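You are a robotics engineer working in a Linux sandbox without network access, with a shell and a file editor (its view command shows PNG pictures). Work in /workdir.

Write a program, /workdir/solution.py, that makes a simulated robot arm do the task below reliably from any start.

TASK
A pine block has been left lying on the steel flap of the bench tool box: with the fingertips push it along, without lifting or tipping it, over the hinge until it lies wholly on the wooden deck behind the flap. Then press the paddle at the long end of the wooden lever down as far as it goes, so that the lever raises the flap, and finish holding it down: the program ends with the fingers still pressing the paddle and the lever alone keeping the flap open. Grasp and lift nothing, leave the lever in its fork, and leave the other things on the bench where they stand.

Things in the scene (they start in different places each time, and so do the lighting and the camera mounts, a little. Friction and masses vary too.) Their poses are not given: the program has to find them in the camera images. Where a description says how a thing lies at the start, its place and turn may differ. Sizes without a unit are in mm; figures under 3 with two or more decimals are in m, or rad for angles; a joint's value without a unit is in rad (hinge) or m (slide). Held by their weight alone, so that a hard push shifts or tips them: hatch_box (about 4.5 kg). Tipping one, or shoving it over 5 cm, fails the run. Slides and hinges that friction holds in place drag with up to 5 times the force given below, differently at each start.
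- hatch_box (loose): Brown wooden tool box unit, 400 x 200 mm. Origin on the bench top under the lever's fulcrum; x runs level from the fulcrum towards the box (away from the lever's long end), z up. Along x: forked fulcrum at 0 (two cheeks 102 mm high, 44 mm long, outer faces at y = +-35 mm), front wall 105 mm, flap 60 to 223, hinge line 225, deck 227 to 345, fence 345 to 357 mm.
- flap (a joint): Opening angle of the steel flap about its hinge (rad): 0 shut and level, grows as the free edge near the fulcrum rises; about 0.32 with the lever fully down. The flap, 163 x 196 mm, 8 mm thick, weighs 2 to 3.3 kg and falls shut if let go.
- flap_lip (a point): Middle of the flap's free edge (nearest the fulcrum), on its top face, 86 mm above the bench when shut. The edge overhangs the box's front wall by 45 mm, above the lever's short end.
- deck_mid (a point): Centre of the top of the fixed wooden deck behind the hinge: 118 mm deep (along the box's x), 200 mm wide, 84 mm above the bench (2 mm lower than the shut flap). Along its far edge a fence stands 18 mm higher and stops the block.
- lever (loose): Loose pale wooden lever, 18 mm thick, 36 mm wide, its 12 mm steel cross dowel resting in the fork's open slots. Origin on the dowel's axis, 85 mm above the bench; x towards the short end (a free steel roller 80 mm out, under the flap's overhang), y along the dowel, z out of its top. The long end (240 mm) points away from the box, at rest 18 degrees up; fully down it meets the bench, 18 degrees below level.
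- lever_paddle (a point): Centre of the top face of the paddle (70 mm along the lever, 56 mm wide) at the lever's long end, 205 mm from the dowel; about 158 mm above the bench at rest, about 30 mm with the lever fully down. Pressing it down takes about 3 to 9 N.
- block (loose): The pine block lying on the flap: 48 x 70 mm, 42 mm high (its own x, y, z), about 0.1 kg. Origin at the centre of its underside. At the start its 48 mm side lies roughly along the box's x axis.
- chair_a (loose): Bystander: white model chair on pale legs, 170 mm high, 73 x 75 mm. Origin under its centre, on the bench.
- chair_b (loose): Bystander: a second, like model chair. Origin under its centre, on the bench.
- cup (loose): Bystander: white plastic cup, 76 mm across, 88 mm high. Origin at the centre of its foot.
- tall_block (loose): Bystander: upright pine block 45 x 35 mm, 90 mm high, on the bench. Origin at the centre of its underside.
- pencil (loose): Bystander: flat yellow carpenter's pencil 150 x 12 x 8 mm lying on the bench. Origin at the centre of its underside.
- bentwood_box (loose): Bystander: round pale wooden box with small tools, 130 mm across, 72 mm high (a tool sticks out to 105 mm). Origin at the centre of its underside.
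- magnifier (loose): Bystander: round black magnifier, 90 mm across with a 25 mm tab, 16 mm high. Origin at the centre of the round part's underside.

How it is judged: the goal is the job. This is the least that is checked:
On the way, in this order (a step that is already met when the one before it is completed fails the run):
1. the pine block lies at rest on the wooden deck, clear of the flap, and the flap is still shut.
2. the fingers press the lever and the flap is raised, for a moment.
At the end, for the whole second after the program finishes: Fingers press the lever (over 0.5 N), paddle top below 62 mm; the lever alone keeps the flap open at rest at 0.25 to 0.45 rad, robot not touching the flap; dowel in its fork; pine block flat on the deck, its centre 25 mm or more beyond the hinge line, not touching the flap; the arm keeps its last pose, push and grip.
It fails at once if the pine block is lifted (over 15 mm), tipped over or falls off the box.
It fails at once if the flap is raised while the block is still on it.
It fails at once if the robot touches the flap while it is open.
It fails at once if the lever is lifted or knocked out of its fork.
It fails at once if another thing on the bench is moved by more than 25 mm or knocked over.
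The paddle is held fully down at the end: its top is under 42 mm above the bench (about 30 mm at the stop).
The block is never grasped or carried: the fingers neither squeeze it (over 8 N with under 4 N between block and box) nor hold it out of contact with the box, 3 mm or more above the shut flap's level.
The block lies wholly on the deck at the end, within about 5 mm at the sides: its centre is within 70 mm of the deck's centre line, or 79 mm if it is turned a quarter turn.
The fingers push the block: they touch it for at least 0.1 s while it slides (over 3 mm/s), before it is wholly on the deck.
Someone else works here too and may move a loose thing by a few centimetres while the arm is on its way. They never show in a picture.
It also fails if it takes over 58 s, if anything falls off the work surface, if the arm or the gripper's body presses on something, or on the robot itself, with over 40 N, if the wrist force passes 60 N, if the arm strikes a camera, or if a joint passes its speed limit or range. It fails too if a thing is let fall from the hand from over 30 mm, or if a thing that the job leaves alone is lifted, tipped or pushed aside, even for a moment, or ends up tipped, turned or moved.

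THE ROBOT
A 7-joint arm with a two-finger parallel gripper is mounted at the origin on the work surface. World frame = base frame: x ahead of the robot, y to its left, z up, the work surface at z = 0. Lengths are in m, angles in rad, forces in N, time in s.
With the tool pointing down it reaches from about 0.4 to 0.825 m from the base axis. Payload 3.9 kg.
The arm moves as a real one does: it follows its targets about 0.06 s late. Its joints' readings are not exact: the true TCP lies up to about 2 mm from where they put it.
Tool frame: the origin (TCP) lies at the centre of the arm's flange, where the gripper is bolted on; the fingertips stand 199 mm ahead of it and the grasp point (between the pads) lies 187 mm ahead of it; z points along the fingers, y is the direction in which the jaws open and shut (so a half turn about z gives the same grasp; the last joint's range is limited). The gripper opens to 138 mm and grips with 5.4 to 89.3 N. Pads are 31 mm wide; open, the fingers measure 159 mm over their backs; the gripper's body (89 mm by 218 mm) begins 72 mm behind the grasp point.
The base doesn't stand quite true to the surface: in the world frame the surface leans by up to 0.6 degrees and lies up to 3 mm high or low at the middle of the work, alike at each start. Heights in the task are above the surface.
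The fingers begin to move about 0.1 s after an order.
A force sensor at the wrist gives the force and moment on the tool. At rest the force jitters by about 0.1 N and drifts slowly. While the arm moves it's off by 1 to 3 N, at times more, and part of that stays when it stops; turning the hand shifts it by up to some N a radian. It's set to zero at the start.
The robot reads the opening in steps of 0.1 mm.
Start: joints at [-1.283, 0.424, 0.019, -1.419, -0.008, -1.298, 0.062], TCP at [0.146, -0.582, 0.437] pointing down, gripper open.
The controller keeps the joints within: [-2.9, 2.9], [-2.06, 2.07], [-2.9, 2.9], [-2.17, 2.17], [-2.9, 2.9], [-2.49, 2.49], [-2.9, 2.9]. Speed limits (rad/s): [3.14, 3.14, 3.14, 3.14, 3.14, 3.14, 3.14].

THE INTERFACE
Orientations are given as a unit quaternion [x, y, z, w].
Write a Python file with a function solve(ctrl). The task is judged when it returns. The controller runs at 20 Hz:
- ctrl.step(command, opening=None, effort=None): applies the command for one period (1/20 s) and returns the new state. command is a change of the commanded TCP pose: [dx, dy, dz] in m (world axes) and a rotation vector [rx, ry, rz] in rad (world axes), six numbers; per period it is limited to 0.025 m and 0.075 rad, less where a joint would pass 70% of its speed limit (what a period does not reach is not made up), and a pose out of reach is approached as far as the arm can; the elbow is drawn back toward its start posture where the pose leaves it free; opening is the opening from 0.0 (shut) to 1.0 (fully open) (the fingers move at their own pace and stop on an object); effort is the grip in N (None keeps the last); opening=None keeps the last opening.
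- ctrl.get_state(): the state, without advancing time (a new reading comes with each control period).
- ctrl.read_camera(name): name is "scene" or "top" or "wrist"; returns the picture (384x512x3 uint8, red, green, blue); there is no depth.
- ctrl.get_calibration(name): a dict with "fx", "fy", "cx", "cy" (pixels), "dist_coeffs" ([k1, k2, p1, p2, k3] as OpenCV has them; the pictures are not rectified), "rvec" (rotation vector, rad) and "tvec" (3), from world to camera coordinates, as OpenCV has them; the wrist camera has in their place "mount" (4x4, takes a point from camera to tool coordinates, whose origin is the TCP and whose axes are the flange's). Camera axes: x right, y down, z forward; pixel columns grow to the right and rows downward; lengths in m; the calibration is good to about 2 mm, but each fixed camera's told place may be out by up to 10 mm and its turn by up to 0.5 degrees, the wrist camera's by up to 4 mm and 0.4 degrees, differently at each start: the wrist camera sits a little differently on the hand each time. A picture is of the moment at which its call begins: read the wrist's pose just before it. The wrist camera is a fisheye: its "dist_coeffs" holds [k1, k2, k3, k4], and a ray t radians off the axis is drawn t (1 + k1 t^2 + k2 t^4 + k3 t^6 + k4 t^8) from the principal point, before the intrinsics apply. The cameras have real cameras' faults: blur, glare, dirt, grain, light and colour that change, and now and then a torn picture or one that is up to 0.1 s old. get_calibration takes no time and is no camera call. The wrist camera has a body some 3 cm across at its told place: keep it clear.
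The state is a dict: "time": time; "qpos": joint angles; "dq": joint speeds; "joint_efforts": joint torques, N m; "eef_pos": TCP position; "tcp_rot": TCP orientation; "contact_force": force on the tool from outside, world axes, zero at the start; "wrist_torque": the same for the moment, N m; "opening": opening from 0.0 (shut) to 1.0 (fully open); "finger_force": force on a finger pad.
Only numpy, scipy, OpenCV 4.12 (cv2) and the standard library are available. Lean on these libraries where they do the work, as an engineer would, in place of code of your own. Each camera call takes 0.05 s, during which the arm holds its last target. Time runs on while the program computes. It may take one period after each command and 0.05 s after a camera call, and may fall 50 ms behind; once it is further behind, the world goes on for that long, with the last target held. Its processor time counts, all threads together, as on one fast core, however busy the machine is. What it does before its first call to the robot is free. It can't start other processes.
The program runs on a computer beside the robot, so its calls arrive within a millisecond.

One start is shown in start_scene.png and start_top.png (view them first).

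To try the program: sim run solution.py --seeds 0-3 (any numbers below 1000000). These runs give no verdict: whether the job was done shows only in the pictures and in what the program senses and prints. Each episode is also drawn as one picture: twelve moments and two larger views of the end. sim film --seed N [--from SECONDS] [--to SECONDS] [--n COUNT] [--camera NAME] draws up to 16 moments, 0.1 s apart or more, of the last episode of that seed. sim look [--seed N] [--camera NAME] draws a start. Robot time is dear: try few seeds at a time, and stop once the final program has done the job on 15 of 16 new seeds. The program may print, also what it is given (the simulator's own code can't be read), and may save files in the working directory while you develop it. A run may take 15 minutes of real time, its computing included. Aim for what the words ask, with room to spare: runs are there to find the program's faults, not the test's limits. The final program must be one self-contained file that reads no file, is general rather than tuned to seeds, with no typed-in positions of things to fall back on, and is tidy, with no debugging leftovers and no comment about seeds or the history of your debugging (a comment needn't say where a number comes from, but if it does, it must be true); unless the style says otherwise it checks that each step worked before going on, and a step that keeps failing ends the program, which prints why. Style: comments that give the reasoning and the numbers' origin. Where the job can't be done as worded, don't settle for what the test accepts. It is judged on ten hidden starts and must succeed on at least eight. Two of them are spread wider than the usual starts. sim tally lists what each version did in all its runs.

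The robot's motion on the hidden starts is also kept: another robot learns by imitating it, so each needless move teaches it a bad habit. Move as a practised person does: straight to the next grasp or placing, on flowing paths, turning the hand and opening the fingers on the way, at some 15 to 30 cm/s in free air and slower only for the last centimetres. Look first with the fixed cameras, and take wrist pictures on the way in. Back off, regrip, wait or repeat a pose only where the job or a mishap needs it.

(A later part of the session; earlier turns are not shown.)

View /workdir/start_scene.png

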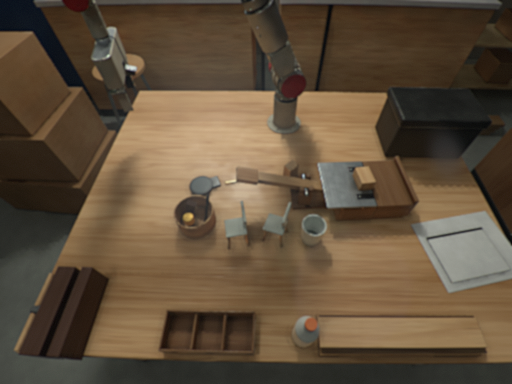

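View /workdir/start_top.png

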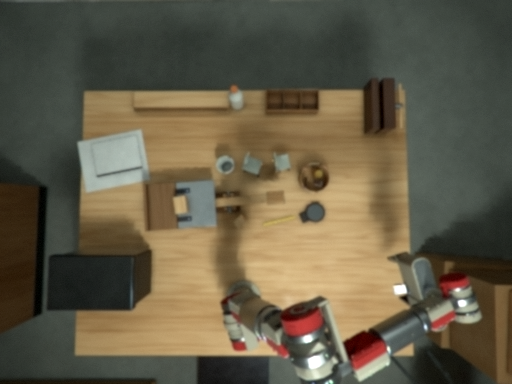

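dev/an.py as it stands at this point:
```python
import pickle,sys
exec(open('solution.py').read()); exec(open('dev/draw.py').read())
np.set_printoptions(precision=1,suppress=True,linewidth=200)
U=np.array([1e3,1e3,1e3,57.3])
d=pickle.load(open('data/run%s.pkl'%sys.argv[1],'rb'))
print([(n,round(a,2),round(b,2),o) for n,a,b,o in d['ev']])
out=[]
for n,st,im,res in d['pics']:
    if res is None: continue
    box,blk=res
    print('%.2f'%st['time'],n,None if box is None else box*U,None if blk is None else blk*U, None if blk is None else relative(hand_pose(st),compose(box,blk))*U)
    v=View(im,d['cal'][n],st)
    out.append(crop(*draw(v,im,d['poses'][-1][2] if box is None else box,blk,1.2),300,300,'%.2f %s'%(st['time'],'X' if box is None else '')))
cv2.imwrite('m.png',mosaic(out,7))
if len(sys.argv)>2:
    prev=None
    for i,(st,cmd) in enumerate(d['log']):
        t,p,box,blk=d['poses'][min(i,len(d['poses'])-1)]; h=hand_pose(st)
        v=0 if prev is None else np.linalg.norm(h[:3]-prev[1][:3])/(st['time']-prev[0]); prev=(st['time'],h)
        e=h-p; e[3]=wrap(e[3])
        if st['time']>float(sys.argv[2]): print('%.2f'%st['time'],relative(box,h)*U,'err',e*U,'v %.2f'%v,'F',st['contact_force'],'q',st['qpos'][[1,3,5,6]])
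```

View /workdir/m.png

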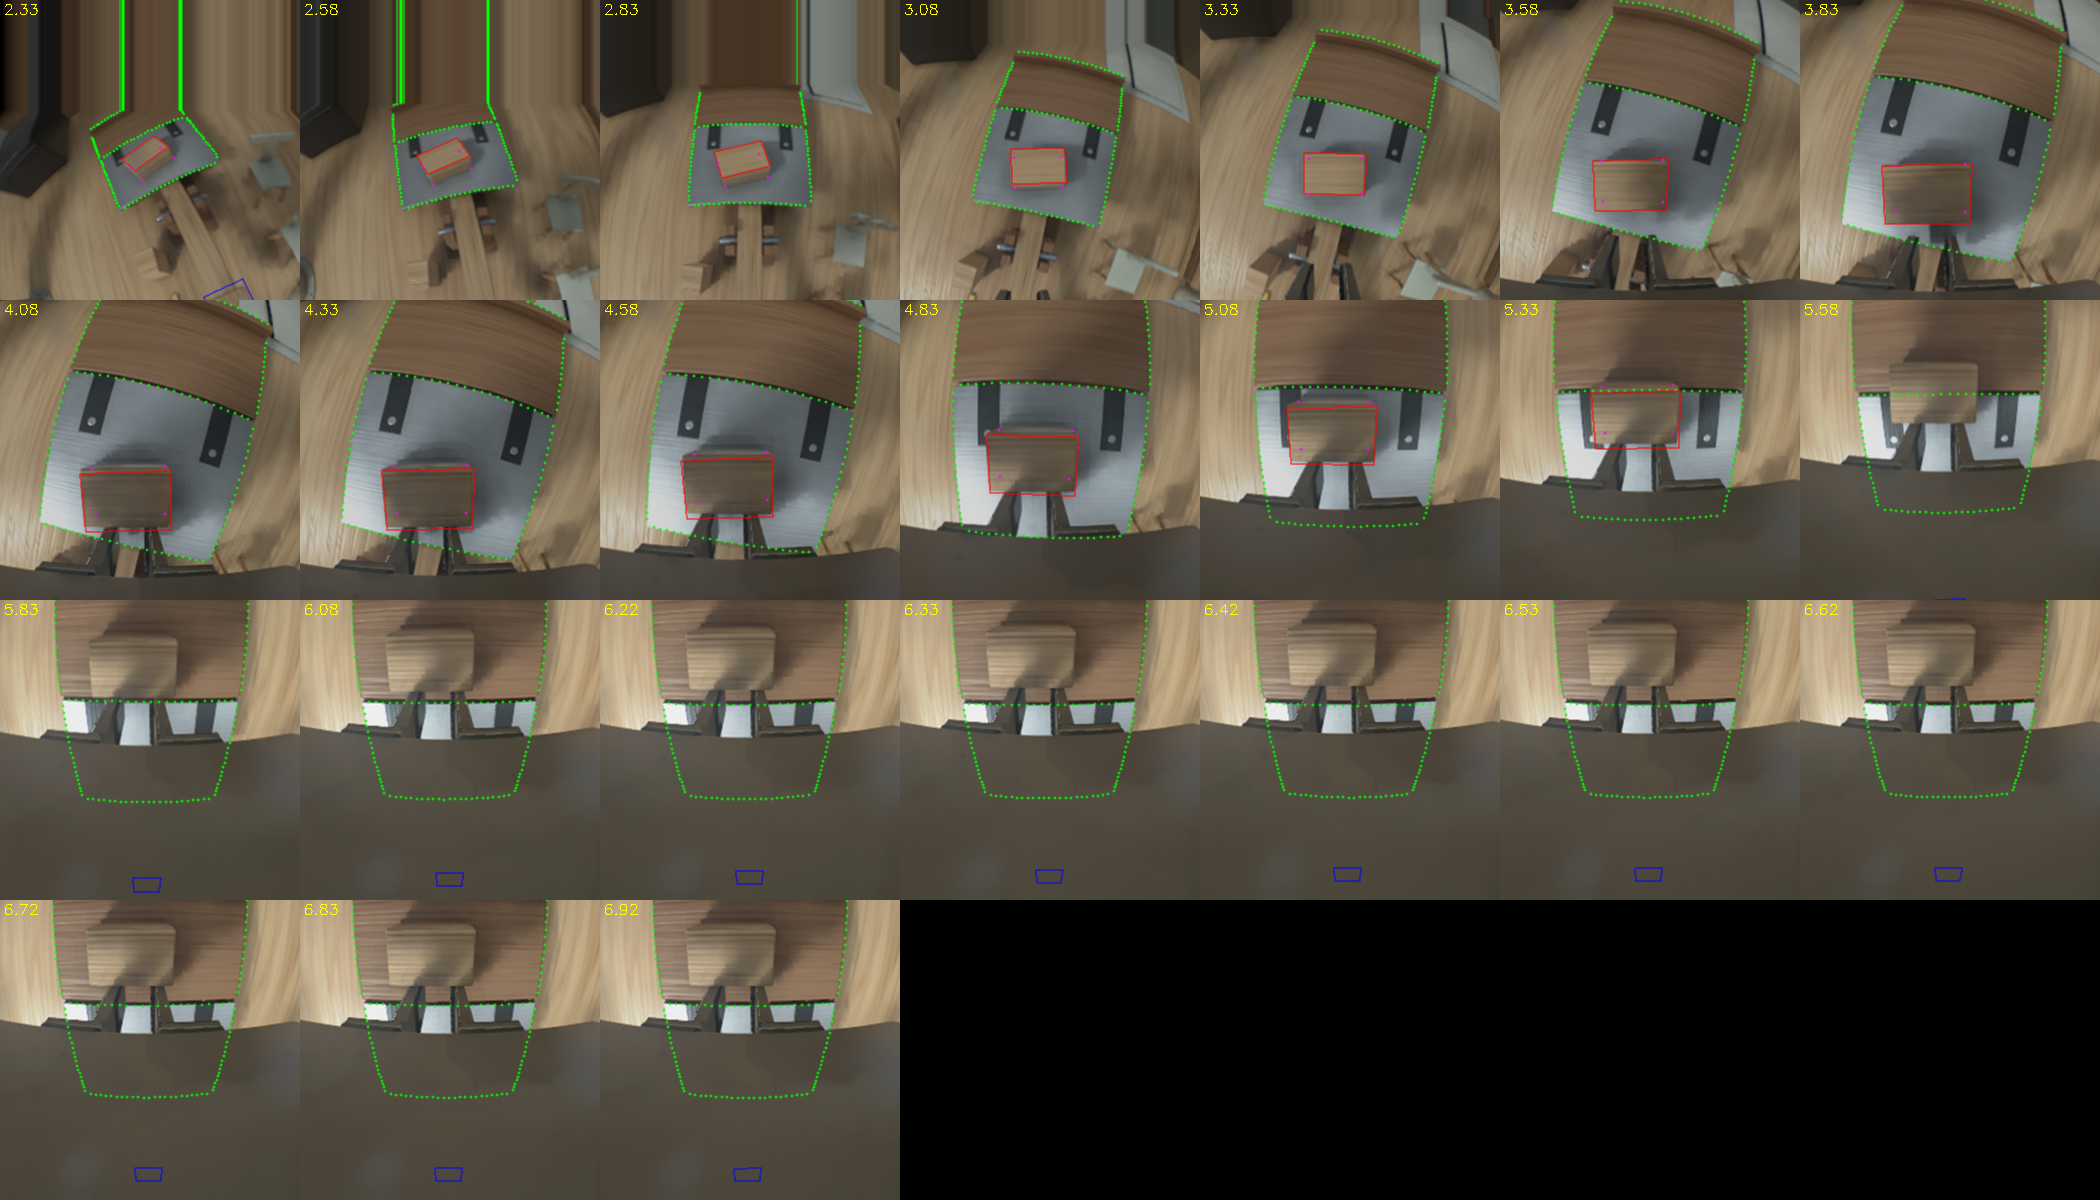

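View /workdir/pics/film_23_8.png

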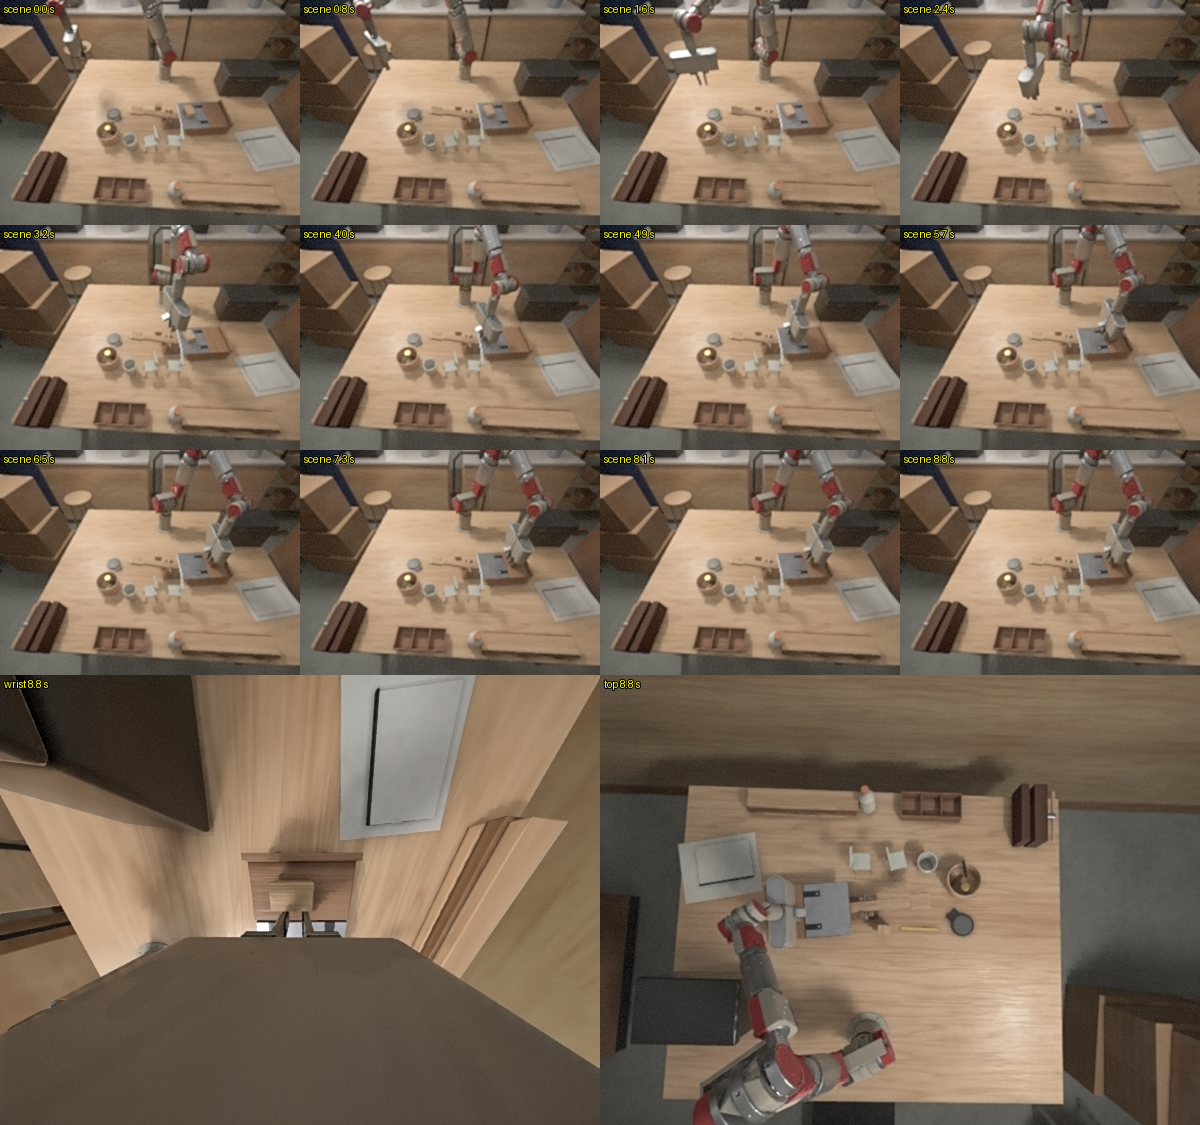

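```bash
cd /workdir; cat > dev/t3.py <<'E'
import pickle,sys
exec(open('solution.py').read()); exec(open('dev/draw.py').read())
np.set_printoptions(precision=1,suppress=True,linewidth=200)
d=pickle.load(open('data/run8.pkl','rb'))
rows=[]
for n,st,im,res in [p for p in d['pics'] if p[3]][11:18:2]:
    v=View(im,d['cal'][n],st); p=v.plan(res[0],BLOCK_LOW,BLOCK_HIGH,BLOCK_CELL); p=np.nan_to_num(p-usual_colour(p))
    rows.append(np.hstack([128+200*p[...,0],128+900*p[...,1],128+100*p[...,2],128+127*pine_map(v,res[0])])); print(find_block(v,res[0]))
cv2.imwrite('m.png',cv2.resize(np.vstack(rows).clip(0,255).astype('u1'),None,fx=2,fy=2))
for (st,cmd),(t,p,box,blk) in zip(d['log'],d['poses']):
    if 3<t<6.5:
        h=hand_pose(st); tcp=st['eef_pos']-p[:3]-[0,0,TIP_REACH]
        print('%.2f'%st['time'],'tcp',tcp*1e3,'tilt',(h[:2]-st['eef_pos'][:2])*1e3,np.round(st['qpos']*57.3,1),'cmd',cmd[:3]*1e3,cmd[3:]*199)
E
python3 dev/t3.py
```

View /workdir/m.png

```text
(array([0.2, 0. , 0.1, 0. ]), np.float32(0.6505285))
(array([0.2, 0. , 0.1, 0. ]), np.float32(0.22866198))
(array([ 0.3,  0. ,  0.1, -0. ]), np.float32(0.116549134))
(array([ 0.3,  0. ,  0.1, -1.6]), np.float32(0.09419876))
3.02 tcp [ 2.7 -3.3  5. ] tilt [1.8 0.9] [ -24.8    9.9   30.7 -105.3   -5.3  -65.8  -97.9] cmd [-0.2 12.8 -3.6] [-0.1  0.2  5.1]
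3.08 tcp [  1.4 -10.3   8.1] tilt [1.1 0.5] [ -23.2    9.9   30.7 -105.8   -5.4  -65.5  -97.8] cmd [-0.2 19.2 -6.4] [-0.1  0.2  6. ]
3.17 tcp [-0.  -6.8 10.1] tilt [0.7 0.1] [ -20.9   10.    31.2 -106.6   -5.7  -64.7  -96.9] cmd [-0.4 18.4 -8.2] [-0.   0.1  3.6]
3.23 tcp [ 1.3 -9.5 11.3] tilt [ 2.9 -0.2] [ -19.3   10.3   30.7 -107.1   -6.1  -63.3  -95.7] cmd [-0.5 11.7 -7.1] [-0.   0.1  1.1]
3.27 tcp [  1.4 -11.2  11.1] tilt [ 2.2 -0.1] [ -18.    10.8   30.7 -107.8   -6.4  -62.4  -94.3] cmd [-0.8 11.4 -8.4] [0.  0.3 0.4]
3.33 tcp [  1.4 -15.4  16. ] tilt [ 1.2 -0.7] [ -16.5   11.3   30.5 -108.5   -6.8  -61.6  -92.6] cmd [ -1.2  14.5 -14. ] [0.  0.2 0. ]
3.42 tcp [-0.2  1.3 13. ] tilt [0.5 0.4] [ -13.7   12.4   31.  -109.9   -7.3  -59.5  -90. ] cmd [ -0.9   9.5 -13.7] [ 0.   0.1 -0.3]
3.48 tcp [ 0.7  6.9 13. ] tilt [2.6 1.2] [ -12.3   13.    30.9 -110.5   -7.8  -57.7  -89. ] cmd [-0.3  3.6 -8.8] [-0.   0.1 -0.6]
3.52 tcp [0.7 7.1 9.5] tilt [1.7 1.4] [ -11.3   13.9   30.3 -111.2   -8.1  -56.4  -88.1] cmd [-0.4  2.3 -8.4] [-0.1  0.3 -0.8]
3.58 tcp [-0.2  2.7 12.4] tilt [ 0.1 -0.1] [ -10.3   14.5   29.3 -111.8   -8.6  -55.8  -87.2] cmd [ -0.8   3.4 -11.6] [-0.1  0.2 -0.7]
3.67 tcp [ 0.7 -3.5  7.6] tilt [-0.2 -0.4] [  -9.4   15.6   28.  -112.7   -9.1  -53.9  -86. ] cmd [-1.   3.3 -9.3] [-0.   0.  -0.5]
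3.73 tcp [ 2. -7.  7.] tilt [ 0.5 -1. ] [  -8.9   16.    27.4 -113.1   -9.5  -53.   -85.3] cmd [-0.8  2.2 -5. ] [ 0.  -0.  -0.3]
3.77 tcp [ 2.1 -6.5  3.4] tilt [ 0.5 -0.3] [  -8.1   16.5   26.8 -113.6   -9.6  -51.9  -84.8] cmd [-1.   2.6 -4.1] [ 0.1  0.  -0.1]
3.83 tcp [ 2.1 -6.1  3.9] tilt [ 0.2 -0.4] [  -7.2   16.8   26.3 -113.8   -9.6  -51.4  -84.3] cmd [-1.5  4.  -3.9] [0. 0. 0.]
3.92 tcp [-0.4  2.  -1.1] tilt [-0.5 -0.4] [  -5.7   17.1   25.7 -114.2   -9.6  -50.9  -83.9] cmd [-0.3  0.1  0.1] [ 0. -0. -0.]
3.98 tcp [-0.5  3.2 -0.5] tilt [-0.5 -0.6] [  -5.2   17.1   25.5 -114.1   -9.5  -50.9  -83.9] cmd [-0.6  1.6  0. ] [ 0.  -0.1 -0. ]
4.03 tcp [-0.   2.9 -1.4] tilt [ 0.1 -0.2] [  -4.7   17.1   25.1 -114.2   -9.4  -50.6  -83.9] cmd [-0.6  1.5  0.1] [ 0.1 -0.  -0.2]
4.08 tcp [ 0.9  0.3 -1.1] tilt [ 0.8 -0.1] [  -4.1   17.1   24.5 -114.1   -9.2  -50.4  -83.9] cmd [-0.9  2.4  0.2] [ 0.   0.  -0.2]
4.17 tcp [-0.4 -3.3 -1.9] tilt [-1.3 -0.9] [  -3.5   17.1   23.7 -114.2   -8.9  -50.9  -83.8] cmd [-0.9  2.8  0.2] [ 0.  0. -0.]
4.22 tcp [ 0.  -5.1 -1.9] tilt [-1.1 -0.8] [  -3.2   17.1   23.3 -114.1   -8.8  -50.8  -83.7] cmd [-0.6  2.1  0.2] [ 0.1 -0.1  0. ]
4.28 tcp [ 1.  -6.4 -2.3] tilt [-0.4 -0.2] [  -2.9   17.1   22.9 -114.2   -8.6  -50.5  -83.5] cmd [-0.8  2.2  0.2] [ 0.1 -0.1 -1.2]
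4.33 tcp [ 2.1 -7.7 -2.3] tilt [-0.2 -0.3] [  -2.3   17.1   22.4 -114.1   -8.4  -50.4  -83. ] cmd [-1.7  3.1  0.2] [ 0.  -0.  -3.7]
4.42 tcp [ 0.5 -2.5 -2.8] tilt [-1.7 -0.4] [  -0.8   17.1   21.8 -114.1   -8.1  -50.7  -81.4] cmd [-1.9  2.9  0.3] [ 0.  -0.1 -5.1]
4.47 tcp [ 0.7 -1.6 -3. ] tilt [-1.7 -0.4] [   0.    17.1   21.3 -114.1   -7.8  -50.6  -80.7] cmd [-1.5  2.5  0.3] [ 0.  -0.2 -4.3]
4.53 tcp [ 1.2 -1.6 -3.3] tilt [-1.7 -0.3] [   0.9   17.1   20.7 -114.1   -7.6  -50.5  -79.3] cmd [-1.8  3.1  0.3] [ 0.  -0.2 -5.1]
4.58 tcp [ 2.6 -4.7 -3.2] tilt [-1.6 -0.3] [   1.8   17.1   20.  -114.1   -7.4  -50.4  -77.5] cmd [-2.9  5.9  0.3] [ 0.  -0.2 -7.8]
4.67 tcp [ 2.5 -5.3 -2.5] tilt [-1.4 -0.3] [   3.3   17.    19.2 -114.1   -7.1  -50.4  -74.6] cmd [-2.8  7.1  0.3] [ 0.  -0.1 -6.4]
4.72 tcp [ 2.5 -6.8 -2.4] tilt [-1.3 -0.3] [   4.1   16.9   18.7 -114.1   -6.9  -50.4  -72.5] cmd [-1.5  5.   0.3] [ 0.  -0.1 -3.3]
4.78 tcp [ 1.9 -7.4 -2.4] tilt [-1.4 -0.6] [   5.1   16.9   18.3 -114.1   -6.8  -50.4  -70.8] cmd [-1.3  5.2  0.2] [ 0.  -0.1 -2.4]
4.83 tcp [ 1.2 -8.8 -2.6] tilt [-1.5 -0.7] [   6.1   16.9   17.9 -114.1   -6.7  -50.4  -69.4] cmd [-1.6  7.7  0.2] [ 0.1 -0.1 -2.8]
4.92 tcp [-1.3 -2.9 -2.1] tilt [-1.2 -0.6] [   8.1   16.9   17.5 -114.    -6.5  -50.4  -67.6] cmd [-1.1  7.4  0.2] [ 0.1 -0.1 -1.8]
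4.97 tcp [-1.6 -1.5 -1.1] tilt [-0.7 -0.4] [   9.    16.9   17.4 -113.8   -6.5  -50.4  -66.8] cmd [-0.5  4.8  0.2] [ 0.1 -0.1 -1. ]
5.03 tcp [-1.4 -0.9  0.2] tilt [ 0.  -0.1] [   9.8   16.9   17.2 -113.6   -6.4  -50.4  -66. ] cmd [-0.4  4.7  0.1] [ 0.  -0.1 -0.9]
5.08 tcp [-0.8 -3.6  1.4] tilt [0.7 0. ] [  10.6   16.9   16.8 -113.4   -6.4  -50.4  -65.1] cmd [-0.7  7.2 -0. ] [ 0.   0.  -1.1]
5.17 tcp [-0.2 -2.2  2.6] tilt [1.8 0.7] [  11.8   17.    16.6 -113.    -6.4  -50.3  -63.9] cmd [-0.7  7.1 -0.2] [-0.   0.1 -0.7]
5.22 tcp [ 0.3 -3.4  2.7] tilt [1.7 0.3] [  12.5   17.2   16.3 -112.7   -6.4  -50.5  -63.2] cmd [-0.4  4.8 -0.3] [-0.1  0.2 -0.4]
5.28 tcp [ 0.8 -4.7  2.4] tilt [1.5 0.2] [  13.2   17.4   16.  -112.4   -6.3  -50.6  -62.5] cmd [-0.5  4.9 -0.3] [-0.   0.2 -0.3]
5.33 tcp [ 1.7 -8.1  2.1] tilt [1.3 0.2] [  13.8   17.6   15.7 -112.2   -6.3  -50.7  -61.8] cmd [-0.8  7.5 -0.2] [-0.   0.1 -0.2]
5.42 tcp [ 2.6 -7.2  1.5] tilt [1.9 0.7] [  14.8   18.    15.6 -111.7   -6.3  -50.5  -60.9] cmd [-0.9  7.6 -0.2] [-0.   0.1 -0. ]
5.47 tcp [ 2.9 -8.1  1.6] tilt [1.2 0.3] [  15.4   18.2   15.4 -111.4   -6.3  -50.9  -60.2] cmd [-0.7  5.3 -0.2] [-0.1  0.2  0. ]
5.53 tcp [ 2.8 -8.5  1.1] tilt [ 0.6 -0.2] [  16.1   18.4   15.2 -111.1   -6.3  -51.1  -59.6] cmd [-0.7  5.4 -0.2] [-0.   0.1  0.1]
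5.58 tcp [ 2.3 -9.3  0.9] tilt [ 0.4 -0.1] [  17.    18.6   15.1 -110.9   -6.2  -51.2  -59. ] cmd [-0.9  7.9 -0.1] [0.  0.1 0.1]
5.67 tcp [ 0.3 -1.5  0.6] tilt [1.5 1.1] [  18.7   19.    15.  -110.4   -6.2  -50.9  -58.2] cmd [-0.7  7.4 -0.1] [-0.  0.  0.]
5.72 tcp [-0.7  0.4  0.9] tilt [0.9 0.8] [  19.5   19.1   15.  -110.    -6.2  -51.2  -57.5] cmd [-0.4  4.7 -0.1] [-0.1  0.1 -0.1]
5.78 tcp [-1.4  1.7  0.6] tilt [0.4 0.7] [  20.2   19.4   15.  -109.7   -6.2  -51.5  -57.1] cmd [-0.3  4.5 -0.1] [-0.1  0.1 -0.2]
5.83 tcp [-1.7  0.1  0.5] tilt [0.1 0.6] [  20.9   19.6   14.9 -109.4   -6.2  -51.7  -56.5] cmd [-0.4  6.5 -0.1] [-0.1  0.  -0.2]
5.92 tcp [-1.3  1.4  0.2] tilt [0.5 1.1] [  21.8   19.9   14.7 -108.9   -6.1  -51.6  -55.9] cmd [-0.3  5.3 -0. ] [-0.  -0.  -0.2]
5.97 tcp [ 0.3 -1.   0.5] tilt [0.5 0.6] [  22.2   20.1   14.3 -108.6   -6.1  -51.8  -55.5] cmd [-0.1  2.8 -0. ] [-0.1  0.  -0.2]
6.03 tcp [ 1.1 -3.   0.3] tilt [ 0.3 -0. ] [  22.6   20.3   13.9 -108.4   -6.1  -52.   -55.2] cmd [-0.2  2.7 -0. ] [-0.1  0.1 -0.1]
6.08 tcp [ 1.6 -5.7  0.3] tilt [-0.2 -0.6] [  23.    20.4   13.6 -108.1   -6.1  -52.3  -55. ] cmd [-0.4  3.6 -0. ] [0. 0. 0.]
6.17 tcp [ 1.9 -5.7  0.1] tilt [-0.5 -0.9] [  23.5   20.6   13.2 -107.9   -6.   -52.5  -54.7] cmd [-0.4  2.7 -0. ] [ 0.1 -0.1  0.2]
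6.22 tcp [ 1.9 -4.4  0.2] tilt [-0.4 -0.8] [  23.8   20.7   13.  -107.7   -5.9  -52.5  -54.6] cmd [-0.2  0.4 -0. ] [ 0.1 -0.1  0.2]
6.33 tcp [ 1.2 -2.1  0.3] tilt [-0.2 -0.5] [  24.2   20.7   12.8 -107.6   -5.8  -52.4  -54.6] cmd [-0.2  0.3 -0. ] [ 0.1 -0.   0.2]
6.42 tcp [ 0.5 -0.8  0.3] tilt [-0.1 -0.3] [  24.6   20.7   12.5 -107.6   -5.6  -52.3  -54.7] cmd [-0.1  0.1 -0. ] [ 0.  -0.   0.1]
```

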